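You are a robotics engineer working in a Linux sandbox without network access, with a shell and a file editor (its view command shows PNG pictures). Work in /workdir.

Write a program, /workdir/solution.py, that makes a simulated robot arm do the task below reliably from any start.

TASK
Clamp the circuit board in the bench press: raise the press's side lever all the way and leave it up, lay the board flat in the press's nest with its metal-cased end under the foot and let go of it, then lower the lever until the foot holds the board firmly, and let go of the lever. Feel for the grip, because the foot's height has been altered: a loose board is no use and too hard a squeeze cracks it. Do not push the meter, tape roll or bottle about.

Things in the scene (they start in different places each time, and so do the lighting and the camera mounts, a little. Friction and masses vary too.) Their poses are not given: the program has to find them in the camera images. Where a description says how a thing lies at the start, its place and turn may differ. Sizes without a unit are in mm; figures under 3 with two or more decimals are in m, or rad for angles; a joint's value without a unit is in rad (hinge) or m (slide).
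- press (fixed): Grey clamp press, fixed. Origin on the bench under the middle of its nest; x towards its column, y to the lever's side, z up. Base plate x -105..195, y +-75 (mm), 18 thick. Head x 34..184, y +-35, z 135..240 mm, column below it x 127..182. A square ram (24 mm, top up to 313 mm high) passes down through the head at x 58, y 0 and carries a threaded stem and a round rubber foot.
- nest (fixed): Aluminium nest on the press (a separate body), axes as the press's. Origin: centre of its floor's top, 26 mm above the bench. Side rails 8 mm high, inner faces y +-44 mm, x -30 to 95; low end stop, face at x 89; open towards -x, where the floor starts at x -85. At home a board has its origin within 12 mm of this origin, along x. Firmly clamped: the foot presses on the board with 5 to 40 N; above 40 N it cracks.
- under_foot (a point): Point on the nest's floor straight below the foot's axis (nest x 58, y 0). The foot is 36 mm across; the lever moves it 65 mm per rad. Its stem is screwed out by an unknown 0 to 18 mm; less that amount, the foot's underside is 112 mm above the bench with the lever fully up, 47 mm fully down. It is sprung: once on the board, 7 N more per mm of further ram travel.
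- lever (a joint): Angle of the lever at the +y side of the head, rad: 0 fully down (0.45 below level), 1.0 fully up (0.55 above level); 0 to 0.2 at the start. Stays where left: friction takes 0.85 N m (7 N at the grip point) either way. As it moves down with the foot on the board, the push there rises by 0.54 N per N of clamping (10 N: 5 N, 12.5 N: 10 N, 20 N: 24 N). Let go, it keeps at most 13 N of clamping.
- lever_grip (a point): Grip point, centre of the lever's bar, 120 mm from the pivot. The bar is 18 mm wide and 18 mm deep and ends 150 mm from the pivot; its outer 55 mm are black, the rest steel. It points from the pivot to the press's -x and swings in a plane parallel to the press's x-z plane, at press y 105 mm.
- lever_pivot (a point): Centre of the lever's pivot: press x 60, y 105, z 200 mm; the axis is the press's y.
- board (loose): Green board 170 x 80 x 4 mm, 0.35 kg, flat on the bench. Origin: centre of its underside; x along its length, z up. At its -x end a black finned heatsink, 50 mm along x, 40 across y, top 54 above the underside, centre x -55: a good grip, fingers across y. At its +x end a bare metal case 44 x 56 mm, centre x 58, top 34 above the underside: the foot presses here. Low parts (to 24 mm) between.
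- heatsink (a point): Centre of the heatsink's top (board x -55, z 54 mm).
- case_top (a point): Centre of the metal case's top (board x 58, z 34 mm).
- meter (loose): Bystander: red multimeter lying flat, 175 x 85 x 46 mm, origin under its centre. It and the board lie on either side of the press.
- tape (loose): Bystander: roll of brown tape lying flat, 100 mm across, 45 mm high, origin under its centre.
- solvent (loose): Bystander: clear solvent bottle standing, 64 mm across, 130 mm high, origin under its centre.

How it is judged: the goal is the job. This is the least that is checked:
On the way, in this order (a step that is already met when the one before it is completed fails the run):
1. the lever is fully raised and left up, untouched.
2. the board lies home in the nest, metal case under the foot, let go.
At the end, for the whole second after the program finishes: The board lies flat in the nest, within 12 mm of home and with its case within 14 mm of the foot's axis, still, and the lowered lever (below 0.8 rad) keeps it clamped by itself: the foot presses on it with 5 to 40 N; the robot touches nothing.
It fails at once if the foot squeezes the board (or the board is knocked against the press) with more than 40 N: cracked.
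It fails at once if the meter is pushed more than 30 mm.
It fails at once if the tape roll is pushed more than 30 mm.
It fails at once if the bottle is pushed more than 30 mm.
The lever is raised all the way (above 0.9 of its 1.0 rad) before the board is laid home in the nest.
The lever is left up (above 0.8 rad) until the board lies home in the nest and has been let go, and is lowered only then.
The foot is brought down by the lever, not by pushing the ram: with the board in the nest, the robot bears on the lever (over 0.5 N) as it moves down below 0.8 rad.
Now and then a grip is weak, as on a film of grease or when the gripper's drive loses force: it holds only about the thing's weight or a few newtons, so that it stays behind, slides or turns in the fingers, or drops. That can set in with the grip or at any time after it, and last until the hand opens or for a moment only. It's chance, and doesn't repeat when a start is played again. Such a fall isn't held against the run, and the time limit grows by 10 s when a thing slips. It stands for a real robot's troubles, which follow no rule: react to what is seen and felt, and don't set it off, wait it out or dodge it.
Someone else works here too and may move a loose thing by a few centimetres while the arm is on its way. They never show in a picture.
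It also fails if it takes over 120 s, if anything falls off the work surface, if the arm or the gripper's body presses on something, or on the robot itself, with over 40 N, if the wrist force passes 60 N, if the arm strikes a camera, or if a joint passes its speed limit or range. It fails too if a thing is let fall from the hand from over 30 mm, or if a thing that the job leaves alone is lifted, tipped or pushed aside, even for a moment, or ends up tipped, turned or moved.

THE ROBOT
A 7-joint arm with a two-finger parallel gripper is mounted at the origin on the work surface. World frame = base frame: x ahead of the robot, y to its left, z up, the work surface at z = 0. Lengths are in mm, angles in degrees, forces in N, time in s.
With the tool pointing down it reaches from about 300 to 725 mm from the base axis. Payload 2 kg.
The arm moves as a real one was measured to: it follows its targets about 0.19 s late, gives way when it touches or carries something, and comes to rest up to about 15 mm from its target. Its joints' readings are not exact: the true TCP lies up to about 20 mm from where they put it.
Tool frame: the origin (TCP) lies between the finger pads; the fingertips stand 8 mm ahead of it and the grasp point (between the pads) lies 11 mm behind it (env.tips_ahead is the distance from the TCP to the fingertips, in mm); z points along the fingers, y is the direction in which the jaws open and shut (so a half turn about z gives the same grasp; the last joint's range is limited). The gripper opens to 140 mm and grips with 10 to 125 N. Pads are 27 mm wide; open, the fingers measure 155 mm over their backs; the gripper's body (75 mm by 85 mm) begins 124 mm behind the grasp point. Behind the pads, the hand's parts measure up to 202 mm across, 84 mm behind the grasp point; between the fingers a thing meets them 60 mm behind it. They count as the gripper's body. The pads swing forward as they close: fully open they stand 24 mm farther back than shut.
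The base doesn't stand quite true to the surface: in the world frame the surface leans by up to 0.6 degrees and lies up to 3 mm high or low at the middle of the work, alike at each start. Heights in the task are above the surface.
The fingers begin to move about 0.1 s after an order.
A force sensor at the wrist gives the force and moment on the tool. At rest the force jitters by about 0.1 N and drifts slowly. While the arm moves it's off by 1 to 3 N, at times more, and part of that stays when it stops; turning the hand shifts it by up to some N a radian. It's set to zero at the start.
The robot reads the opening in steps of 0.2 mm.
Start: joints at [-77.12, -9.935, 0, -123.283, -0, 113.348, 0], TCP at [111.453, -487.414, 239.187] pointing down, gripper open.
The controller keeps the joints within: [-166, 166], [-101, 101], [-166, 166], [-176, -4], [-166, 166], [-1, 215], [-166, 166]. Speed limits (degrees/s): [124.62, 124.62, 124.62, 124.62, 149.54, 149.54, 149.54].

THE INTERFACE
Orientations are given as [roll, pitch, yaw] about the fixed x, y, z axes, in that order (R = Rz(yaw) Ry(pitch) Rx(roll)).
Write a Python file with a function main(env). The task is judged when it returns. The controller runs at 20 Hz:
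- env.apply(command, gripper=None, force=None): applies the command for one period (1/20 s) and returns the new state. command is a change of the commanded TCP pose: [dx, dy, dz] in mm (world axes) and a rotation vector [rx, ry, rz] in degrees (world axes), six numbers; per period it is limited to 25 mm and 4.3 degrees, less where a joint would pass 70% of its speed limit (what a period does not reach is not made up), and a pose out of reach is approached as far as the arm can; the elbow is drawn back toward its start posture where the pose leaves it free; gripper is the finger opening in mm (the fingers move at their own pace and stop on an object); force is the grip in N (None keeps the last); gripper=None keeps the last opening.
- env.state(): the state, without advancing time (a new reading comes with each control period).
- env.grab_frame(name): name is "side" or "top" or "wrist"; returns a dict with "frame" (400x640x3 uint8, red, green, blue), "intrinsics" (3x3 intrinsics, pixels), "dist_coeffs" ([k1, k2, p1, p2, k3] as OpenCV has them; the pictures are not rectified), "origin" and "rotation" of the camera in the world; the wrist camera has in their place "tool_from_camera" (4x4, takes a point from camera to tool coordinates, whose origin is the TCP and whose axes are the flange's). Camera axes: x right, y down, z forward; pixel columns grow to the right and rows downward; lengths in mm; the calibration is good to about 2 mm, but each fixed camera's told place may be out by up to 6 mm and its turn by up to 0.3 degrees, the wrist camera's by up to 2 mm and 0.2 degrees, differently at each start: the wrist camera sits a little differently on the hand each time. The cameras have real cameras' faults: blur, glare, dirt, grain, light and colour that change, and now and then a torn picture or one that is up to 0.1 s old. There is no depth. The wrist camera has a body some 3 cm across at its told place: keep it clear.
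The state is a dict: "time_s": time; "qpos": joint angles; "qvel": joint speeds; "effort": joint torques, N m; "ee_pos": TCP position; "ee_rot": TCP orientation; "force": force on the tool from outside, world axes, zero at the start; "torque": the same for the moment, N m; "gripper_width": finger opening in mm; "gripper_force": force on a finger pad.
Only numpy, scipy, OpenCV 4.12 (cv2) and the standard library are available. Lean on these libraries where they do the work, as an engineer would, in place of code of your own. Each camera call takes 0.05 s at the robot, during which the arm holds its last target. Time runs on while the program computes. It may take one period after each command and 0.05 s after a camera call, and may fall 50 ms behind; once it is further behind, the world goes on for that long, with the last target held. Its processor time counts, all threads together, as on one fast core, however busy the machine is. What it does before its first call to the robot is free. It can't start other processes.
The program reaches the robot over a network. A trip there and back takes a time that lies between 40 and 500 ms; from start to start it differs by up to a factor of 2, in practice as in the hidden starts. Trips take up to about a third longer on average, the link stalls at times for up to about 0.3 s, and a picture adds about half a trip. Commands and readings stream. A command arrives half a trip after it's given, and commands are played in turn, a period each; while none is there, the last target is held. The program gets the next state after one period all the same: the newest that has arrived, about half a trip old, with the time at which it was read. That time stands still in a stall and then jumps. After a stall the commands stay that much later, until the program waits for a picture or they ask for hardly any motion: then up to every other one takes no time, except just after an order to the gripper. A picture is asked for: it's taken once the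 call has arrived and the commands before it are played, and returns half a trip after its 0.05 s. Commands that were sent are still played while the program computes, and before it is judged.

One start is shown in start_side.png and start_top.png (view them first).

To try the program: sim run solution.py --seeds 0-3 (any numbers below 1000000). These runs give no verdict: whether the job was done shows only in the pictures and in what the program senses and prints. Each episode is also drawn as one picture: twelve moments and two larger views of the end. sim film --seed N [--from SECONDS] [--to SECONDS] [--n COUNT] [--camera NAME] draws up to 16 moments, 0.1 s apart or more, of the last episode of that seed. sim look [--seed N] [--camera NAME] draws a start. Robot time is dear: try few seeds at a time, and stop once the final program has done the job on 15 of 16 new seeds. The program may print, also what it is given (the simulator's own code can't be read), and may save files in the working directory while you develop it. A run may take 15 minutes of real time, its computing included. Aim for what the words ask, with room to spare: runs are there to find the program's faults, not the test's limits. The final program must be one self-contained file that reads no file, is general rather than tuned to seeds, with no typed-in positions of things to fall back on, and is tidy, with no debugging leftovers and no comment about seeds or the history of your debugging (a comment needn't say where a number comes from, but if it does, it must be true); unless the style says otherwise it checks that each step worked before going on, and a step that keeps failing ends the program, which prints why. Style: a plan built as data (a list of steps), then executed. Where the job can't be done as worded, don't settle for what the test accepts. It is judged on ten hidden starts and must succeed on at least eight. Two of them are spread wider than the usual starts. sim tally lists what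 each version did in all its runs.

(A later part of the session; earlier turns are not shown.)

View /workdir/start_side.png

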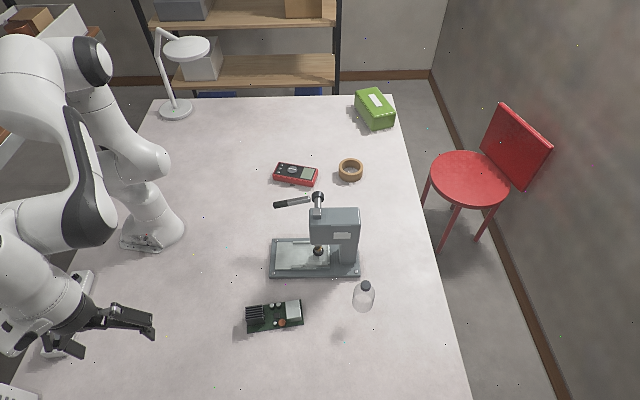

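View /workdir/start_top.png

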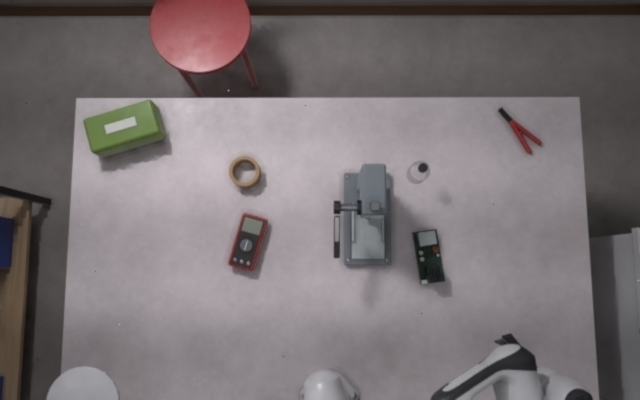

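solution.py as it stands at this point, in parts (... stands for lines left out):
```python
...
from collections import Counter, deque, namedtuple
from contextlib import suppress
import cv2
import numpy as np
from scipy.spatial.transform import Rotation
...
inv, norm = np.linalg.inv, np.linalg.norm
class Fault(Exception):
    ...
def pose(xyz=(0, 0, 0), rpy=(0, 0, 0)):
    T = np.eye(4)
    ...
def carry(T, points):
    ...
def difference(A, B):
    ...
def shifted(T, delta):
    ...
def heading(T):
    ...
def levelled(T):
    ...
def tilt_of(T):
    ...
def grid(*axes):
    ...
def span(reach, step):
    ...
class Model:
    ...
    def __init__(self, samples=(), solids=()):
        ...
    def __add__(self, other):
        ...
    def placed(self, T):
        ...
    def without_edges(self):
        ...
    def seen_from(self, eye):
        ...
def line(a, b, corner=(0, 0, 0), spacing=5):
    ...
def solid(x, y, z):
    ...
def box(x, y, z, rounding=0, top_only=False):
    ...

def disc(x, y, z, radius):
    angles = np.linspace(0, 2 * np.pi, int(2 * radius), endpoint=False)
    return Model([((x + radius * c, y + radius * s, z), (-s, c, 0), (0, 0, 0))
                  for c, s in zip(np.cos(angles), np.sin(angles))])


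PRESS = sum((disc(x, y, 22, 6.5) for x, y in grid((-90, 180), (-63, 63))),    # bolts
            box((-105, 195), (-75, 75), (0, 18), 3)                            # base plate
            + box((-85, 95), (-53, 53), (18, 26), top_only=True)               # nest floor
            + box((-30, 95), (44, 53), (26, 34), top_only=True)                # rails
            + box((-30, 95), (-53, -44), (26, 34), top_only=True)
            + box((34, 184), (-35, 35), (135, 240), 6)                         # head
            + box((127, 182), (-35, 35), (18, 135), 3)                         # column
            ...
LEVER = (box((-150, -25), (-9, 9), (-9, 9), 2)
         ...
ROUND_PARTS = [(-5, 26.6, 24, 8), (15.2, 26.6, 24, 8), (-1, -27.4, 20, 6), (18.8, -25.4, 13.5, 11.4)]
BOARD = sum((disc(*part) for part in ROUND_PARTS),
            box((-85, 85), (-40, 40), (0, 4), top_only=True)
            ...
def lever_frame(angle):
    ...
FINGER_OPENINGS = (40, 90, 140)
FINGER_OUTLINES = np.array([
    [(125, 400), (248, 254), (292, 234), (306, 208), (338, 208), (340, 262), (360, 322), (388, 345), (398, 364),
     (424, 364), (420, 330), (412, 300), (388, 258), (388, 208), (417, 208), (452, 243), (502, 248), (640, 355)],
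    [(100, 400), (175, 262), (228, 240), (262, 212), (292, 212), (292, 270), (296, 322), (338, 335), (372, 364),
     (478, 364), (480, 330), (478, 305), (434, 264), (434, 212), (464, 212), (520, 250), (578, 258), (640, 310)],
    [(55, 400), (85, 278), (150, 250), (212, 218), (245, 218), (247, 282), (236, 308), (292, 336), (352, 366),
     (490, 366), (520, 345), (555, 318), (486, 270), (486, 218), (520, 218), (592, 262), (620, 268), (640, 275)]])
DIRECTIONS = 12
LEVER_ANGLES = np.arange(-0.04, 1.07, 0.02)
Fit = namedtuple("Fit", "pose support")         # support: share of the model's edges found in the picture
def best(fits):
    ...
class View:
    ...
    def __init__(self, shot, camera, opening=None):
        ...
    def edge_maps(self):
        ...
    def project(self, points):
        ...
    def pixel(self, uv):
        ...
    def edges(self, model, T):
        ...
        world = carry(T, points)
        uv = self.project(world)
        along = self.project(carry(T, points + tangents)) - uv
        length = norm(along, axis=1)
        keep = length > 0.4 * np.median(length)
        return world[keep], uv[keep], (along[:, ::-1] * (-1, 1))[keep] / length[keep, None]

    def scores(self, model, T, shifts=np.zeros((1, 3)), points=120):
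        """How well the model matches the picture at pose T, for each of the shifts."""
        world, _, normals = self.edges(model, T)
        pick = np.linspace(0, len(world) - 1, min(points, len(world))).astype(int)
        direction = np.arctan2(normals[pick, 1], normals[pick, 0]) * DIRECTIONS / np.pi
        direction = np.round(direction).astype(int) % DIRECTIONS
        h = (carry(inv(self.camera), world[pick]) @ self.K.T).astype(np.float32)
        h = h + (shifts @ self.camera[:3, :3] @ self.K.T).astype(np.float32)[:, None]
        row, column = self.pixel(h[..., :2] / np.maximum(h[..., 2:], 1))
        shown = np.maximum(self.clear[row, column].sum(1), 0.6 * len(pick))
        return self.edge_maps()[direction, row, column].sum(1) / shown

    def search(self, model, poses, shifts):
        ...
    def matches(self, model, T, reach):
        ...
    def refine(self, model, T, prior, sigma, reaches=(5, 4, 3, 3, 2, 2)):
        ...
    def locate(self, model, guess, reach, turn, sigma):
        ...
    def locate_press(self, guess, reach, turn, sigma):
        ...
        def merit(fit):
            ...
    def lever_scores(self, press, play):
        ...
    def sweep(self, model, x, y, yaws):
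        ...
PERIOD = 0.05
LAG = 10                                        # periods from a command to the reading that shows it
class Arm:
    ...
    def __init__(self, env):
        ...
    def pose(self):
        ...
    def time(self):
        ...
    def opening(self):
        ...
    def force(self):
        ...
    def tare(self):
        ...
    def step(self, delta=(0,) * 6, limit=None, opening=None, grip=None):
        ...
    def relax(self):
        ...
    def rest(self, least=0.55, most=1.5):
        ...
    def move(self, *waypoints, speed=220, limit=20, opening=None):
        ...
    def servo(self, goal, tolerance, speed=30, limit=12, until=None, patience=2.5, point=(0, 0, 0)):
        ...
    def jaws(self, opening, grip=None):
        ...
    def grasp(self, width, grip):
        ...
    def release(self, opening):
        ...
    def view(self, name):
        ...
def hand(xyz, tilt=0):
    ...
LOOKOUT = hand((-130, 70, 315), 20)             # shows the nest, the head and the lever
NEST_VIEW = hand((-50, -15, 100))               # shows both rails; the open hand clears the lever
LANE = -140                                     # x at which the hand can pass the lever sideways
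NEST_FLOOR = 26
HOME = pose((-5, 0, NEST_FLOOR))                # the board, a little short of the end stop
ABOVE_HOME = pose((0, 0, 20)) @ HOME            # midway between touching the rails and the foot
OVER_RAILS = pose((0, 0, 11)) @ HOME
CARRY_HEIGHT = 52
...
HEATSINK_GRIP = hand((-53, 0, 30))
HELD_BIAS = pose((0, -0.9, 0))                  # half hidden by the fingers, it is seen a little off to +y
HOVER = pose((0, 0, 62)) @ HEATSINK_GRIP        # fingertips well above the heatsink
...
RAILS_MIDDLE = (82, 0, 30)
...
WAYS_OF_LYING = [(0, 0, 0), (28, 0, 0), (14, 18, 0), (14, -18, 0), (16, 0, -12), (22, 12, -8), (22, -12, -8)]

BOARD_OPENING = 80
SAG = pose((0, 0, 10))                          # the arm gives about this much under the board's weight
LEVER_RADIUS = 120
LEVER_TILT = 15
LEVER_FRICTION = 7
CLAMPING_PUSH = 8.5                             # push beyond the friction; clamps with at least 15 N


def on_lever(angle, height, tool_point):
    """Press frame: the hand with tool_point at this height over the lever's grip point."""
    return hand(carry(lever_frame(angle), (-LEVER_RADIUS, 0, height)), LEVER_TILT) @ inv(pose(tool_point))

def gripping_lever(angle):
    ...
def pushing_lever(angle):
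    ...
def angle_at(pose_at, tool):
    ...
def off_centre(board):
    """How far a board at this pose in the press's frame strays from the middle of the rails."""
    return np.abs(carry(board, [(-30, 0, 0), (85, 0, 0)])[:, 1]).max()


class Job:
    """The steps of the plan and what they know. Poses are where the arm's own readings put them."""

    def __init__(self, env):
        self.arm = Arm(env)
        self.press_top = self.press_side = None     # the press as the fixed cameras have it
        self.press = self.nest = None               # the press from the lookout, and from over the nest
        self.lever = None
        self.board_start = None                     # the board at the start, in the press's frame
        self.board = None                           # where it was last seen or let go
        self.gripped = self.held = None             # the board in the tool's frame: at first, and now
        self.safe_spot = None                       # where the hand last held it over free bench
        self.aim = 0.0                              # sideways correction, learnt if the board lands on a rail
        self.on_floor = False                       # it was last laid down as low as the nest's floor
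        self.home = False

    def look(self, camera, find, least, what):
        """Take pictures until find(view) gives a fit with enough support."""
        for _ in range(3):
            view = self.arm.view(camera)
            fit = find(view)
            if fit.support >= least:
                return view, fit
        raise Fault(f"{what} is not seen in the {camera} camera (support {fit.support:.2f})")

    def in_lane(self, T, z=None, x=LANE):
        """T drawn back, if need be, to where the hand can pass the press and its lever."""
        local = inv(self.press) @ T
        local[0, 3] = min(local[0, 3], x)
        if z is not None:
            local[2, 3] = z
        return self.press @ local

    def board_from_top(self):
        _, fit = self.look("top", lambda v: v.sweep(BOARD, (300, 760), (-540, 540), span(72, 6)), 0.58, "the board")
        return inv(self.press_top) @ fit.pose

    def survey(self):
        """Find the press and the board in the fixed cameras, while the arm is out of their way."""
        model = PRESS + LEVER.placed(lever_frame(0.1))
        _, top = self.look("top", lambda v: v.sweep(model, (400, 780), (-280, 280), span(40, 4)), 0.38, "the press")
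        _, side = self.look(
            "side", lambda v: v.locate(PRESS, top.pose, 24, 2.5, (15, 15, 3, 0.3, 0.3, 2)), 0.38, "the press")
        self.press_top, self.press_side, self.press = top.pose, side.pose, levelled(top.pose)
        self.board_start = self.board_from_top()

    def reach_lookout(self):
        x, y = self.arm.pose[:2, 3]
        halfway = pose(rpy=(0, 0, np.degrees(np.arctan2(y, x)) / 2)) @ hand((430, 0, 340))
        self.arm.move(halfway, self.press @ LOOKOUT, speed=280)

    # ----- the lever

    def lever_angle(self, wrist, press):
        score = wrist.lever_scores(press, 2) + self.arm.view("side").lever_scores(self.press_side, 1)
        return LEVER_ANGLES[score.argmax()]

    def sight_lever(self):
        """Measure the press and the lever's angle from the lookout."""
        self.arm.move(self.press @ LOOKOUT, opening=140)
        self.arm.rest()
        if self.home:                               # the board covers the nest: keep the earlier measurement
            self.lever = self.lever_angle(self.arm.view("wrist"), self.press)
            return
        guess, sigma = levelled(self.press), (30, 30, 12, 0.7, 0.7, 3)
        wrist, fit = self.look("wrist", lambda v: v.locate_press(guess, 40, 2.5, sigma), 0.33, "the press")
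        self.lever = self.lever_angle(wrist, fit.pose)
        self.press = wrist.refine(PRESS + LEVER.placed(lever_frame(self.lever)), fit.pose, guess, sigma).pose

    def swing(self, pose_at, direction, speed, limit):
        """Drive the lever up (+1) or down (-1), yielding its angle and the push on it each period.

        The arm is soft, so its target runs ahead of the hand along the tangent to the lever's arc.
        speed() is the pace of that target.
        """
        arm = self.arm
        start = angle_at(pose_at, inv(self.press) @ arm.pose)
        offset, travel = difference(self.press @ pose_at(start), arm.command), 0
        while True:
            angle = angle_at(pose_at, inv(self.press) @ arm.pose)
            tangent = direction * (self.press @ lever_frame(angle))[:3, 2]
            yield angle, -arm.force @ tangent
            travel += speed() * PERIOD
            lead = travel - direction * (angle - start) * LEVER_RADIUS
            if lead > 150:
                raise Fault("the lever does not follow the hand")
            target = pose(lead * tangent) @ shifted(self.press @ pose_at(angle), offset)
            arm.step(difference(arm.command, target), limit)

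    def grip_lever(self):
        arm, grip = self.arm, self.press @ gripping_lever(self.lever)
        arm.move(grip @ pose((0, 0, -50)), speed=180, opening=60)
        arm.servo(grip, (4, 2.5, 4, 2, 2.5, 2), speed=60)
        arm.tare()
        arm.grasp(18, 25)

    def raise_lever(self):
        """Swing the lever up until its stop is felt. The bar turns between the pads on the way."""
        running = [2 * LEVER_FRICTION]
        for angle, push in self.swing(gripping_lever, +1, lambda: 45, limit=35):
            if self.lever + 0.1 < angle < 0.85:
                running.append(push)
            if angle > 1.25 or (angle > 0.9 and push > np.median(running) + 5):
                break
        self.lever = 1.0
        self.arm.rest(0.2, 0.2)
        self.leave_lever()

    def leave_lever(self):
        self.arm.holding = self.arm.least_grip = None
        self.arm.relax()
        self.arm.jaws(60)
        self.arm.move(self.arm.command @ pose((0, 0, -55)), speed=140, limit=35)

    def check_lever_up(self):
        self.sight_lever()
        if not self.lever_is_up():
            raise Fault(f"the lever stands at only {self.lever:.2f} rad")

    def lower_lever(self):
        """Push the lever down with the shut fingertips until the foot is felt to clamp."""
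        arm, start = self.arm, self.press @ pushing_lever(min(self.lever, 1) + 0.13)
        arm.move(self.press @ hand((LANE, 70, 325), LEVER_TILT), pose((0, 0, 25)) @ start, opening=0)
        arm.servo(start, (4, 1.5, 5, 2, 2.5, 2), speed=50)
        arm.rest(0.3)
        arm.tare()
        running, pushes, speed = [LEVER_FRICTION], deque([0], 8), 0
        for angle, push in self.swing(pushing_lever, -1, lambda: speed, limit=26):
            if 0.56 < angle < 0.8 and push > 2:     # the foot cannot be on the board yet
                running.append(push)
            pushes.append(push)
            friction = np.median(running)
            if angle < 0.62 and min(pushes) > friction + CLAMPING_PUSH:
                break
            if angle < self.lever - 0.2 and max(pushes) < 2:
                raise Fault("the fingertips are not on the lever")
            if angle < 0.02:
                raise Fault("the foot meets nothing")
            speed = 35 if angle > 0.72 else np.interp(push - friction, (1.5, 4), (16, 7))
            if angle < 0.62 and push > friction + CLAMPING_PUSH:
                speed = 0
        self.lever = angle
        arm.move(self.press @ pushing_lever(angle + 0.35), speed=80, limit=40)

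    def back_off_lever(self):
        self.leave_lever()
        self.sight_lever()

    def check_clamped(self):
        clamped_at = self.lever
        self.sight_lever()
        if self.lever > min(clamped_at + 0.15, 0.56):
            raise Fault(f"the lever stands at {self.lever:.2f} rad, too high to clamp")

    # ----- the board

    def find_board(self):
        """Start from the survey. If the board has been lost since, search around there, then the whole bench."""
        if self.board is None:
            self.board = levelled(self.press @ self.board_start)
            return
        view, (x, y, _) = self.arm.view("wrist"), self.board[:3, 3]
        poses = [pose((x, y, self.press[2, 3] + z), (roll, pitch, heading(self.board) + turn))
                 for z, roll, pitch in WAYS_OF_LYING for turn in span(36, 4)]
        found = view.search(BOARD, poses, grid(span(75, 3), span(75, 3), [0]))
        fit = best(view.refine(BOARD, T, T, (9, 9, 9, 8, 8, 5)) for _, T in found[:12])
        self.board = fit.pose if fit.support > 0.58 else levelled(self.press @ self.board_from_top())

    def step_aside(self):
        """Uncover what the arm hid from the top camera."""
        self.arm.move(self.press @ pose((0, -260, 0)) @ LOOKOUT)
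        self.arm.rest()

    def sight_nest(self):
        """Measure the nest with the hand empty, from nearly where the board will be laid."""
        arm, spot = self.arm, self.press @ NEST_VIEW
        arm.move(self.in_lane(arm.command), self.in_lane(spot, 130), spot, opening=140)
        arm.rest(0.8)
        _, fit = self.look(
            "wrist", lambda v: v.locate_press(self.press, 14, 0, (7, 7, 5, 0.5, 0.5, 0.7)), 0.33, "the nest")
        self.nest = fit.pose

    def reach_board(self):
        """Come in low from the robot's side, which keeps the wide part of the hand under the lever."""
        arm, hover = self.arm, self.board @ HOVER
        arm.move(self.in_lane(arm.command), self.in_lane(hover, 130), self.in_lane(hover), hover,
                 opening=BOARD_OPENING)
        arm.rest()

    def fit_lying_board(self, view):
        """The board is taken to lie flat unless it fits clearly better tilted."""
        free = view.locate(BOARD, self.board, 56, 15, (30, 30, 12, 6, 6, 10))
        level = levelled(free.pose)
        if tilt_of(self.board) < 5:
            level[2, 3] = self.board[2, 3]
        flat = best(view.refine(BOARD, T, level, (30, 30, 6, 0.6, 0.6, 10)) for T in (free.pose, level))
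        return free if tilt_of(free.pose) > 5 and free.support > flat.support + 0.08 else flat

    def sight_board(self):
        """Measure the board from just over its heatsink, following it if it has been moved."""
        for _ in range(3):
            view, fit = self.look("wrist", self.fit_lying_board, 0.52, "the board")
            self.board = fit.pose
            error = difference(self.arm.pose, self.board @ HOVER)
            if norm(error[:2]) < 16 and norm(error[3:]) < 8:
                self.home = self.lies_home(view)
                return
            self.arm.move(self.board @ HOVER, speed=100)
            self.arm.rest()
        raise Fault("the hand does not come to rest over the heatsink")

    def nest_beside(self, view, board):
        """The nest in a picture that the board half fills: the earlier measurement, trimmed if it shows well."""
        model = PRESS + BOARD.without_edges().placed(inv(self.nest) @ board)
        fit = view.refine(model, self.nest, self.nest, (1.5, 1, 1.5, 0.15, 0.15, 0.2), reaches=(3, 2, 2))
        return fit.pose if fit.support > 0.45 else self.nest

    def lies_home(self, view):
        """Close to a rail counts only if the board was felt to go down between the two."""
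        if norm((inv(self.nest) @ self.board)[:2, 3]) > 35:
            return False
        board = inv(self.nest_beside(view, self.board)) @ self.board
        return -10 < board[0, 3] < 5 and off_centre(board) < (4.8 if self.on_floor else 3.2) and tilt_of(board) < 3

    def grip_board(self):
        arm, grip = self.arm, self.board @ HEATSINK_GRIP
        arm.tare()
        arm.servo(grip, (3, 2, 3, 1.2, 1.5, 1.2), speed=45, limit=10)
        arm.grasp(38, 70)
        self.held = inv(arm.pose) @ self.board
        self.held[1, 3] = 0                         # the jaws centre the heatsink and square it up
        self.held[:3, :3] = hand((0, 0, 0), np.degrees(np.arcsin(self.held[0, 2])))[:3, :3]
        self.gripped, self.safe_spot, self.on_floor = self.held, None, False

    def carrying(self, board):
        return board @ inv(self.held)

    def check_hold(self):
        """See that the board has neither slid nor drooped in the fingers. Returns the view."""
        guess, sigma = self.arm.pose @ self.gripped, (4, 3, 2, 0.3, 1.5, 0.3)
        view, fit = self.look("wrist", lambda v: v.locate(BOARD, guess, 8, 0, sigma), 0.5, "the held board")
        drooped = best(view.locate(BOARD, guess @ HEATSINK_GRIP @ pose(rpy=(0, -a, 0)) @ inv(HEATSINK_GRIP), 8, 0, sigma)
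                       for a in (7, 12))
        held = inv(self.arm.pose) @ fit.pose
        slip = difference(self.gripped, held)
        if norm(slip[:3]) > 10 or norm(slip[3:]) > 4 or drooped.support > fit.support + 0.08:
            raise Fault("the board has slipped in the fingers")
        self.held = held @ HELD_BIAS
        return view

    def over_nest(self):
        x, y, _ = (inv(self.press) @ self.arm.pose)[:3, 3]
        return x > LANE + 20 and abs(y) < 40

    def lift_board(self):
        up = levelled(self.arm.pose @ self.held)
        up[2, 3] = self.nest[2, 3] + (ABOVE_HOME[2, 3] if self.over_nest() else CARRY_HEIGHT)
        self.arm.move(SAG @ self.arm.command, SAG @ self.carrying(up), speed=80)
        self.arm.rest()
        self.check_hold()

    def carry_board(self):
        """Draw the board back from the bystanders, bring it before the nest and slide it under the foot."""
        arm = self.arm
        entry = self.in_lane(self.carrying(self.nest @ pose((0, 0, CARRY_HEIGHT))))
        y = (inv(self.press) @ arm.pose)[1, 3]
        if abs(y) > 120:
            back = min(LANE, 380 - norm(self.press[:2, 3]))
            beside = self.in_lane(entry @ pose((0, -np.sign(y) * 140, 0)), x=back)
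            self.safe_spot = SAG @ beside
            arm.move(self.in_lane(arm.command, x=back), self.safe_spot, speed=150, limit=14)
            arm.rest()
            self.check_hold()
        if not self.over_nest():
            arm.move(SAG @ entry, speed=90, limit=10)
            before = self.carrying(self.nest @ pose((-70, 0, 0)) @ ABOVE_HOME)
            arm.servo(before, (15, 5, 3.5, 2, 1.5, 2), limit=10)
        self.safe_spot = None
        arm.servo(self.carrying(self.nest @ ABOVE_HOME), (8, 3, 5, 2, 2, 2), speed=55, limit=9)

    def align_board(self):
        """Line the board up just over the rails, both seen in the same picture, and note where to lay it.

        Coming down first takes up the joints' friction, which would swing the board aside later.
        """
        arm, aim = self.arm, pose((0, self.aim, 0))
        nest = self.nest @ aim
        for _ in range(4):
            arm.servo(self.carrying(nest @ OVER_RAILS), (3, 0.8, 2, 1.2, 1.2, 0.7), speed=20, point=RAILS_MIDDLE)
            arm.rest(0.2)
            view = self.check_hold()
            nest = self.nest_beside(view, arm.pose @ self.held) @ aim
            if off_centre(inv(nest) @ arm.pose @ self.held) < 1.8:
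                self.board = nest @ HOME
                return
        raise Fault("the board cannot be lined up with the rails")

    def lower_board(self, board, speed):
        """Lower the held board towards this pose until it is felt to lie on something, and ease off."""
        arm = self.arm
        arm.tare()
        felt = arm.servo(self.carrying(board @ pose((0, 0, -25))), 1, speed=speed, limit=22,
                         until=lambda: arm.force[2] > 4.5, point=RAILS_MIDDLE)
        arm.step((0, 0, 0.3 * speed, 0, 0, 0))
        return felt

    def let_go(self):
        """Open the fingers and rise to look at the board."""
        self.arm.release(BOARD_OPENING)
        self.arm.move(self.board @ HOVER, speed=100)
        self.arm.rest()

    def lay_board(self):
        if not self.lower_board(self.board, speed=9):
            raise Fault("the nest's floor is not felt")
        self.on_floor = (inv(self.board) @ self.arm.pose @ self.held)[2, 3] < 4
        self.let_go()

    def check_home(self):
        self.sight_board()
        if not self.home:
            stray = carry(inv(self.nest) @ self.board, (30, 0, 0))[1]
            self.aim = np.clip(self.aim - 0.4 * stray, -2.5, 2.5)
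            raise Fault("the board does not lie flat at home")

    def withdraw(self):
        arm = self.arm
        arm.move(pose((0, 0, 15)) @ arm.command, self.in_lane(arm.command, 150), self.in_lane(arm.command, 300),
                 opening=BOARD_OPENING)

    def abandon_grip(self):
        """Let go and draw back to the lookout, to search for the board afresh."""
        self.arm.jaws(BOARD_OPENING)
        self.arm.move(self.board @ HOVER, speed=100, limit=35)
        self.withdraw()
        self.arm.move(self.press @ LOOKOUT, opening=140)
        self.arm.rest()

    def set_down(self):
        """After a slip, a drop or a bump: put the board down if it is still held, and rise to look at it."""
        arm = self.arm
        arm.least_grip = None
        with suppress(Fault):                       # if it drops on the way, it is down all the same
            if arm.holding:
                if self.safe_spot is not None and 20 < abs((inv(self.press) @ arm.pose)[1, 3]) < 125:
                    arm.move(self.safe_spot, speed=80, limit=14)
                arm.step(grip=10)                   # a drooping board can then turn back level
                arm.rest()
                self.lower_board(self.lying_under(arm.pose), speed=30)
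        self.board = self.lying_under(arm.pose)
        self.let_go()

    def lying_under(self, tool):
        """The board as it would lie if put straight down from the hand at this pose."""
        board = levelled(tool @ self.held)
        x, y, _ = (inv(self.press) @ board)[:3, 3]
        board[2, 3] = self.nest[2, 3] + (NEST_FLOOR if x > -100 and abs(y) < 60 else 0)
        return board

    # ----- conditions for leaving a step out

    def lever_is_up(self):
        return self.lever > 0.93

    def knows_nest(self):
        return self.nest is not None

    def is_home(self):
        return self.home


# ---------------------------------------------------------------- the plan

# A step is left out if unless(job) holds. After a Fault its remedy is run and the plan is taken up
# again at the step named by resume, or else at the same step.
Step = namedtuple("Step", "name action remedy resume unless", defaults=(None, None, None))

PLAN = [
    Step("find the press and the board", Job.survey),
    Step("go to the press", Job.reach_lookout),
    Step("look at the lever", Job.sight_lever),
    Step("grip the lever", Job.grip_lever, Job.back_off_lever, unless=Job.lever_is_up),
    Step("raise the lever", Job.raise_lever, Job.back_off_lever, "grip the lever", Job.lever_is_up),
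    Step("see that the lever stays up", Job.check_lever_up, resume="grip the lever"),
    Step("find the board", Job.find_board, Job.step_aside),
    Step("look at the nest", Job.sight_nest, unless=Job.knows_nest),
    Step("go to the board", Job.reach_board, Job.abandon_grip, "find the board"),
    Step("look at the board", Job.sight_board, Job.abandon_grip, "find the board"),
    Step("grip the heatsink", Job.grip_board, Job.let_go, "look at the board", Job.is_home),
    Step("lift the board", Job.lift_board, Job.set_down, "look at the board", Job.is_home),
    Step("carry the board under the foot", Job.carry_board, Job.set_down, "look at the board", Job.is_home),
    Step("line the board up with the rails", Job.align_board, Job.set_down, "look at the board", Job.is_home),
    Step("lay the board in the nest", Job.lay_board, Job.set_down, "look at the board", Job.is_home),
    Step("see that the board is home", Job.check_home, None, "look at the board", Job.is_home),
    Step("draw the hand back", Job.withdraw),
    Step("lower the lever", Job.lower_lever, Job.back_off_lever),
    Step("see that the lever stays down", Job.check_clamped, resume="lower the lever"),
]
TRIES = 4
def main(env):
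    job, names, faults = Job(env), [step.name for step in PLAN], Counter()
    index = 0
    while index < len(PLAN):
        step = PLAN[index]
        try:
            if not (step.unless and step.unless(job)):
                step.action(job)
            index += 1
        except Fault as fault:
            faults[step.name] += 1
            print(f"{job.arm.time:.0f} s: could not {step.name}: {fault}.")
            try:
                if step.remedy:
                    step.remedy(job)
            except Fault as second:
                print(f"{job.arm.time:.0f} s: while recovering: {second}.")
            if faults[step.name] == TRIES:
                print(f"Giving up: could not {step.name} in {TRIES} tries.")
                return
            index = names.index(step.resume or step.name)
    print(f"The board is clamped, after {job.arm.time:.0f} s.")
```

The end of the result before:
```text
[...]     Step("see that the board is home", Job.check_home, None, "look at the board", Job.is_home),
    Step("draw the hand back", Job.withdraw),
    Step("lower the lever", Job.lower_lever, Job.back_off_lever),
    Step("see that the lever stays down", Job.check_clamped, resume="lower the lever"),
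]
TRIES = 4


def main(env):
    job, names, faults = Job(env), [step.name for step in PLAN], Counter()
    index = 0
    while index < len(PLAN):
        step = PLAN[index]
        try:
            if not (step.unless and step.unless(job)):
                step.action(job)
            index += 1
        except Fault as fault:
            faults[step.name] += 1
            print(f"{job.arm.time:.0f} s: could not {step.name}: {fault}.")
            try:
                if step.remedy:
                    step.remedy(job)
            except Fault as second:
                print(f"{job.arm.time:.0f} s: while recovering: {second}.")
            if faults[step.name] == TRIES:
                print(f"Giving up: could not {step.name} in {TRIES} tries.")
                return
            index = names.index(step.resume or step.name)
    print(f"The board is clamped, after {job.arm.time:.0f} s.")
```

```bash
cd /workdir; python3 - <<'E'
exec(open('dev/ed.py').read())
rep("# push beyond the friction; clamps with at least 15 N","# push beyond the friction; about 16 N of clamping")
rep("grid((-90, 180), (-63, 63))),    # bolts","grid((-90, 180), (-63, 63))),     # bolts")
rep("friction = np.median(running)\n","friction = min(np.median(running), LEVER_FRICTION + 2)\n")
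rep("        self.lever = angle\n","        self.lever, self.extra_push = angle, max(pushes) - friction\n")
rep("        self.lever = None\n","        self.lever = self.extra_push = None\n")
rep("speed=90, limit=10","speed=75, limit=10");rep("speed=55, limit=9","speed=45, limit=9")
rep('''        drooped = best(view.locate(BOARD, guess @ HEATSINK_GRIP @ pose(rpy=(0, -a, 0)) @ inv(HEATSINK_GRIP), 8, 0, sigma)
                       for a in (7, 12))
''','''        droops = (HEATSINK_GRIP @ pose(rpy=(0, -a, 0)) @ inv(HEATSINK_GRIP) for a in (7, 12))
        drooped = best(view.locate(BOARD, guess @ droop, 8, 0, sigma) for droop in droops)
''')
between("    def lower_board(","    def let_go",'''    def lower_board(self, board, speed):
        """Lower the held board towards this pose until it is felt to lie on something, and ease off."""
        arm = self.arm

        def landed():
            height = (inv(board) @ arm.pose @ self.held)[2, 3]
            return arm.force[2] > (4.5 if height < 15 else 10)

        arm.tare()
        felt = arm.servo(self.carrying(board @ pose((0, 0, -25))), 1, speed, limit=22, until=landed, point=RAILS_MIDDLE)
        arm.step((0, 0, 0.3 * speed, 0, 0, 0))
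        return felt

''')
between("        with suppress(Fault):","        self.board = self.lying_under",'''        over_edge = 20 < abs((inv(self.press) @ arm.pose)[1, 3]) < 125
        if arm.holding and over_edge and self.safe_spot is not None:
            with suppress(Fault):                   # a bump or a drop on the way only ends the way back
                arm.move(self.safe_spot, speed=80, limit=20)
        if arm.holding:
            with suppress(Fault):                   # after a bump or a drop it is down all the same
                arm.step(grip=10)                   # a drooping board can then turn back level
                arm.rest()
                self.lower_board(self.lying_under(arm.pose), speed=30)
''')
rep("abandon_grip","back_off_board",3)
rep('"""Let go and draw back to the lookout,','"""Draw back to the lookout,')
rep("    # ----- conditions for leaving",'''    def check_still_home(self):
        model, guess = BOARD + PRESS.without_edges().placed(inv(HOME)), self.press @ HOME
        _, fit = self.look("wrist", lambda v: v.locate(model, guess, 14, 2.5, (9, 9, 2, 0.3, 0.3, 3)), 0.45, "the board")
        self.board = fit.pose
        board = inv(self.press) @ self.board
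        if abs(board[0, 3]) > 12 or off_centre(board) > 7:
            raise Fault("the board has left its place in the nest")

    def summary(self):
        x, y, _ = (inv(self.press) @ self.board)[:3, 3]
        return (f"The board is clamped, after {self.arm.time:.0f} s, {x:+.1f} mm along and {y:+.1f} mm across from home. "
                f"The push on the lever rose by {self.extra_push:.1f} N and it stands at {self.lever:.2f} rad.")

    # ----- conditions for leaving''')
rep('''resume="lower the lever"),
''','''resume="lower the lever"),
    Step("see that the board is still home", Job.check_still_home),
''')
rep('''print(f"The board is clamped, after {job.arm.time:.0f} s.")''','print(job.summary())')
rep('''        _, fit = self.look("wrist", lambda v: v.locate(model, guess, 14, 2.5, (9, 9, 2, 0.3, 0.3, 3)), 0.45, "the board")''','''        _, fit = self.look(
            "wrist", lambda v: v.locate(model, guess, 14, 2.5, (9, 9, 2, 0.3, 0.3, 3)), 0.45, "the board")''')
rep('''f"The board is clamped, after {self.arm.time:.0f} s, {x:+.1f} mm along and {y:+.1f} mm across from home. "''','''f"Board clamped after {self.arm.time:.0f} s, {x:+.1f} mm along and {y:+.1f} mm across from home. "''')
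rep("def scores(self, model, T, shifts=np.zeros((1, 3)), points=120):","def scores(self, model, T, shifts, points=120):")
save()
E
awk 'length>120{print FILENAME": "FNR}' solution.py; md5sum solution.py; sim run solution.py --seeds 1000-1003
```

```text
1ebce6491eead17837d85c066a1a8978  solution.py
seed 1000: ran (67.72 s, 3.87 s of it while the program computed)
  peaks (forces smoothed over 0.04 s; joint_speed as a share of its limit): {'wrist_N': 24.72, 'joint_speed': 0.46}; upsets: ['board was moved 30 mm at 23.4 s']
  printed:
    Board clamped after 66 s, -2.7 mm along and +1.7 mm across from home. The push on the lever rose by 9.8 N and it stands at 0.24 rad.
seed 1001: ran (77.59 s, 4.09 s of it while the program computed)
  peaks (forces smoothed over 0.04 s; joint_speed as a share of its limit): {'wrist_N': 23.94, 'joint_speed': 0.33}; upsets: ['board was moved 31 mm at 27.7 s']
  printed:
    Board clamped after 76 s, -5.6 mm along and -3.2 mm across from home. The push on the lever rose by 9.9 N and it stands at 0.24 rad.
seed 1002: ran (72.23 s, 3.75 s of it while the program computed)
  peaks (forces smoothed over 0.04 s; joint_speed as a share of its limit): {'wrist_N': 25.28, 'joint_speed': 0.41}
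  printed:
    Board clamped after 71 s, -2.4 mm along and -0.1 mm across from home. The push on the lever rose by 10.2 N and it stands at 0.18 rad.
seed 1003: ran (72.99 s, 4.01 s of it while the program computed)
  peaks (forces smoothed over 0.04 s; joint_speed as a share of its limit): {'wrist_N': 26.38, 'joint_speed': 0.45}; upsets: ['board was moved 34 mm at 10.0 s']
  printed:
    Board clamped after 72 s, -5.0 mm along and -0.6 mm across from home. The push on the lever rose by 9.9 N and it stands at 0.30 rad.
seed 1000 drawn, picture: /workdir/pics/film_69_1000.png
seed 1001 drawn, picture: /workdir/pics/film_69_1001.png
seed 1002 drawn, picture: /workdir/pics/film_69_1002.png
seed 1003 drawn, picture: /workdir/pics/film_69_1003.png
4 run
```

```bash
cd /workdir; sim run solution.py --seeds 1004-1009 | grep -v drawn; sim run solution.py --seeds 1010-1015 | grep -v drawn
python3 - <<'E'
import cv2,glob,numpy as np
ims=[]
for s in range(1000,1016):
    im=cv2.imread(sorted(glob.glob(f'pics/film_*_{s}.png'))[-1]);a=im[690:1110,160:440].copy();cv2.putText(a,str(s),(4,18),0,.6,(0,255,255),2);ims.append(a)
cv2.imwrite('c.png',np.vstack([np.hstack(ims[:8]),np.hstack(ims[8:])]))
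E
```

View /workdir/c.png

```text
seed 1004: ran (66.28 s, 4.08 s of it while the program computed)
  peaks (forces smoothed over 0.04 s; joint_speed as a share of its limit): {'wrist_N': 22.8, 'joint_speed': 0.41}; upsets: ['board was moved 32 mm at 21.8 s']
  printed:
    Board clamped after 65 s, -2.6 mm along and +0.4 mm across from home. The push on the lever rose by 9.7 N and it stands at 0.32 rad.
seed 1005: ran (69.42 s, 3.88 s of it while the program computed)
  peaks (forces smoothed over 0.04 s; joint_speed as a share of its limit): {'wrist_N': 29.96, 'joint_speed': 0.44}
  printed:
    Board clamped after 68 s, -3.7 mm along and +0.6 mm across from home. The push on the lever rose by 9.9 N and it stands at 0.32 rad.
seed 1006: ran (75.58 s, 4.21 s of it while the program computed)
  peaks (forces smoothed over 0.04 s; joint_speed as a share of its limit): {'wrist_N': 29.29, 'joint_speed': 0.43}; upsets: ['board was moved 27 mm at 27.9 s']
  printed:
    Board clamped after 74 s, -0.9 mm along and -2.7 mm across from home. The push on the lever rose by 10.0 N and it stands at 0.18 rad.
seed 1007: ran (65.56 s, 4.0 s of it while the program computed)
  peaks (forces smoothed over 0.04 s; joint_speed as a share of its limit): {'wrist_N': 25.53, 'joint_speed': 0.43}; upsets: ['board was moved 19 mm at 25.6 s']
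  printed:
    Board clamped after 64 s, -2.5 mm along and -0.1 mm across from home. The push on the lever rose by 9.9 N and it stands at 0.32 rad.
seed 1008: ran (70.12 s, 4.13 s of it while the program computed)
  peaks (forces smoothed over 0.04 s; joint_speed as a share of its limit): {'wrist_N': 21.94, 'joint_speed': 0.4}; upsets: ['board was moved 19 mm at 25.3 s']
  printed:
    Board clamped after 69 s, -2.8 mm along and -0.7 mm across from home. The push on the lever rose by 10.4 N and it stands at 0.16 rad.
seed 1009: ran (69.4 s, 3.89 s of it while the program computed)
  peaks (forces smoothed over 0.04 s; joint_speed as a share of its limit): {'wrist_N': 25.51, 'joint_speed': 0.4}; upsets: ['board was moved 32 mm at 9.2 s']
  printed:
    Board clamped after 68 s, -3.1 mm along and +0.9 mm across from home. The push on the lever rose by 9.7 N and it stands at 0.24 rad.
6 run
seed 1010: ran (65.08 s, 3.97 s of it while the program computed)
  peaks (forces smoothed over 0.04 s; joint_speed as a share of its limit): {'wrist_N': 22.71, 'joint_speed': 0.34}
  printed:
    Board clamped after 64 s, -3.9 mm along and -3.1 mm across from home. The push on the lever rose by 9.8 N and it stands at 0.22 rad.
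seed 1011: ran (73.54 s, 4.23 s of it while the program computed)
  peaks (forces smoothed over 0.04 s; joint_speed as a share of its limit): {'wrist_N': 27.64, 'joint_speed': 0.31}; upsets: ['board was moved 32 mm at 27.9 s']
  printed:
    Board clamped after 72 s, -2.5 mm along and +2.2 mm across from home. The push on the lever rose by 9.8 N and it stands at 0.20 rad.
seed 1012: ran (65.8 s, 3.92 s of it while the program computed)
  peaks (forces smoothed over 0.04 s; joint_speed as a share of its limit): {'wrist_N': 23.2, 'joint_speed': 0.47}
  printed:
    Board clamped after 64 s, -0.4 mm along and +0.5 mm across from home. The push on the lever rose by 9.9 N and it stands at 0.24 rad.
seed 1013: ran (67.09 s, 4.2 s of it while the program computed)
  peaks (forces smoothed over 0.04 s; joint_speed as a share of its limit): {'wrist_N': 23.84, 'joint_speed': 0.4}; upsets: ['board was moved 30 mm at 25.4 s']
  printed:
    Board clamped after 66 s, -4.4 mm along and -0.6 mm across from home. The push on the lever rose by 9.8 N and it stands at 0.36 rad.
seed 1014: ran (68.97 s, 3.82 s of it while the program computed)
  peaks (forces smoothed over 0.04 s; joint_speed as a share of its limit): {'wrist_N': 24.95, 'joint_speed': 0.37}
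  printed:
    Board clamped after 68 s, -3.1 mm along and -2.2 mm across from home. The push on the lever rose by 9.8 N and it stands at 0.16 rad.
seed 1015: ran (70.78 s, 3.92 s of it while the program computed)
  peaks (forces smoothed over 0.04 s; joint_speed as a share of its limit): {'wrist_N': 28.74, 'joint_speed': 0.43}; upsets: ['board was moved 29 mm at 26.9 s']
  printed:
    Board clamped after 69 s, -3.9 mm along and -1.9 mm across from home. The push on the lever rose by 9.7 N and it stands at 0.36 rad.
6 run
```

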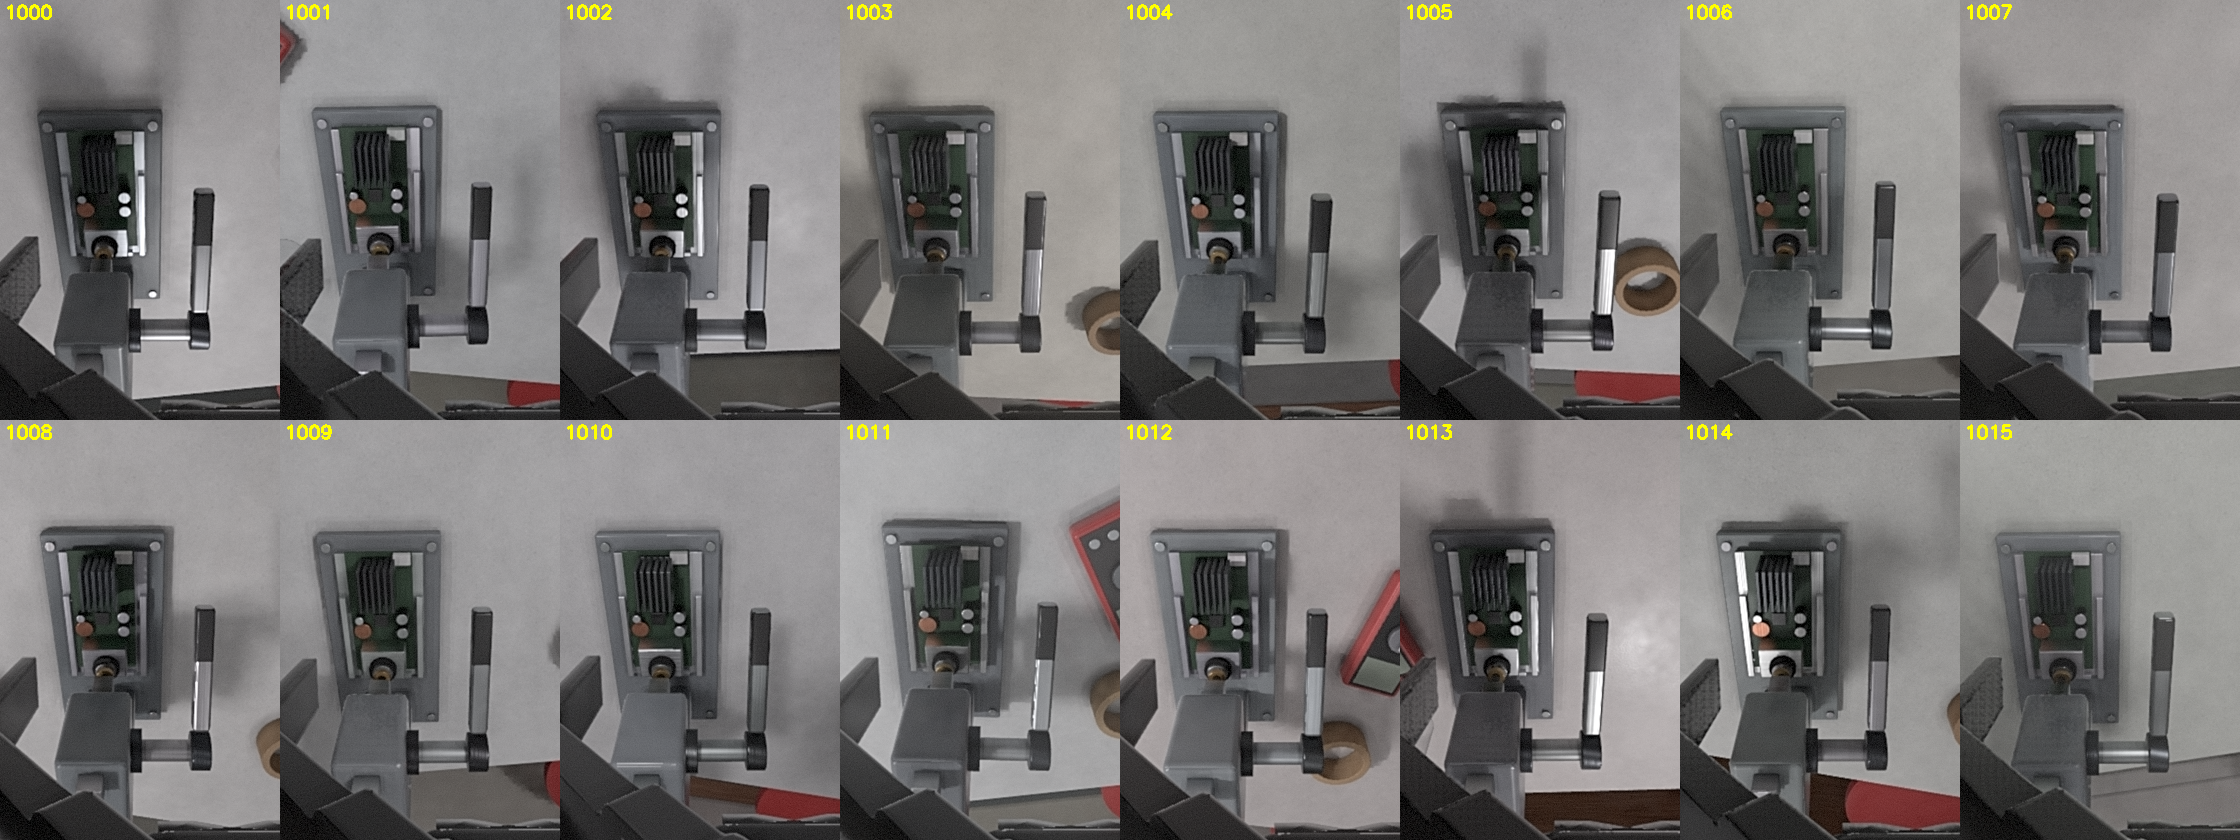

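```bash
cd /workdir && md5sum solution.py && sim tally | tail -60; grep -n -i -E "seed|debug|open\(|imwrite|np\.save|np\.load" solution.py
```

```text
1ebce6491eead17837d85c066a1a8978  solution.py
versions 1-10: 45 runs
version 11, dev/cur.py: 1 runs, on seeds 40; peak wrist force 24 N, highest fall 14 mm, largest shift of a thing to be left alone 0 mm
version 12, dev/cur.py: 1 runs, on seeds 41; peak wrist force 24 N, highest fall 2 mm, largest shift of a thing to be left alone 0 mm
version 13, dev/cur.py: 1 runs, on seeds 42; peak wrist force 26 N, highest fall 13 mm, largest shift of a thing to be left alone 0 mm
version 14, dev/cur.py: 1 runs, on seeds 43; peak wrist force 22 N, highest fall 0 mm, largest shift of a thing to be left alone 0 mm
version 15, dev/cur.py: 1 runs, on seeds 12; peak wrist force 24 N, highest fall 11 mm, largest shift of a thing to be left alone 0 mm
version 16, dev/cur.py: 1 runs, on seeds 44; peak wrist force 28 N, highest fall 0 mm, largest shift of a thing to be left alone 0 mm
version 17, dev/cur.py: 2 runs, on seeds 43-44; peak wrist force 25 N, highest fall 0 mm, largest shift of a thing to be left alone 0 mm
version 18, dev/cur.py: 4 runs, on seeds 43-46; peak wrist force 25 N, highest fall 0 mm, largest shift of a thing to be left alone 0 mm
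version 19, dev/cur.py: 3 runs, on seeds 45-47; peak wrist force 32 N, highest fall 0 mm, largest shift of a thing to be left alone 0 mm
version 20, dev/cur.py: 3 runs, on seeds 48-50; peak wrist force 28 N, highest fall 0 mm, largest shift of a thing to be left alone 0 mm
version 21, dev/cur.py: 2 runs, on seeds 3,22; peak wrist force 28 N, highest fall 12 mm, largest shift of a thing to be left alone 0 mm
version 22, solution.py as it stands: 16 runs, on seeds 1000-1015; peak wrist force 30 N, highest fall 0 mm, largest shift of a thing to be left alone 0 mm
```

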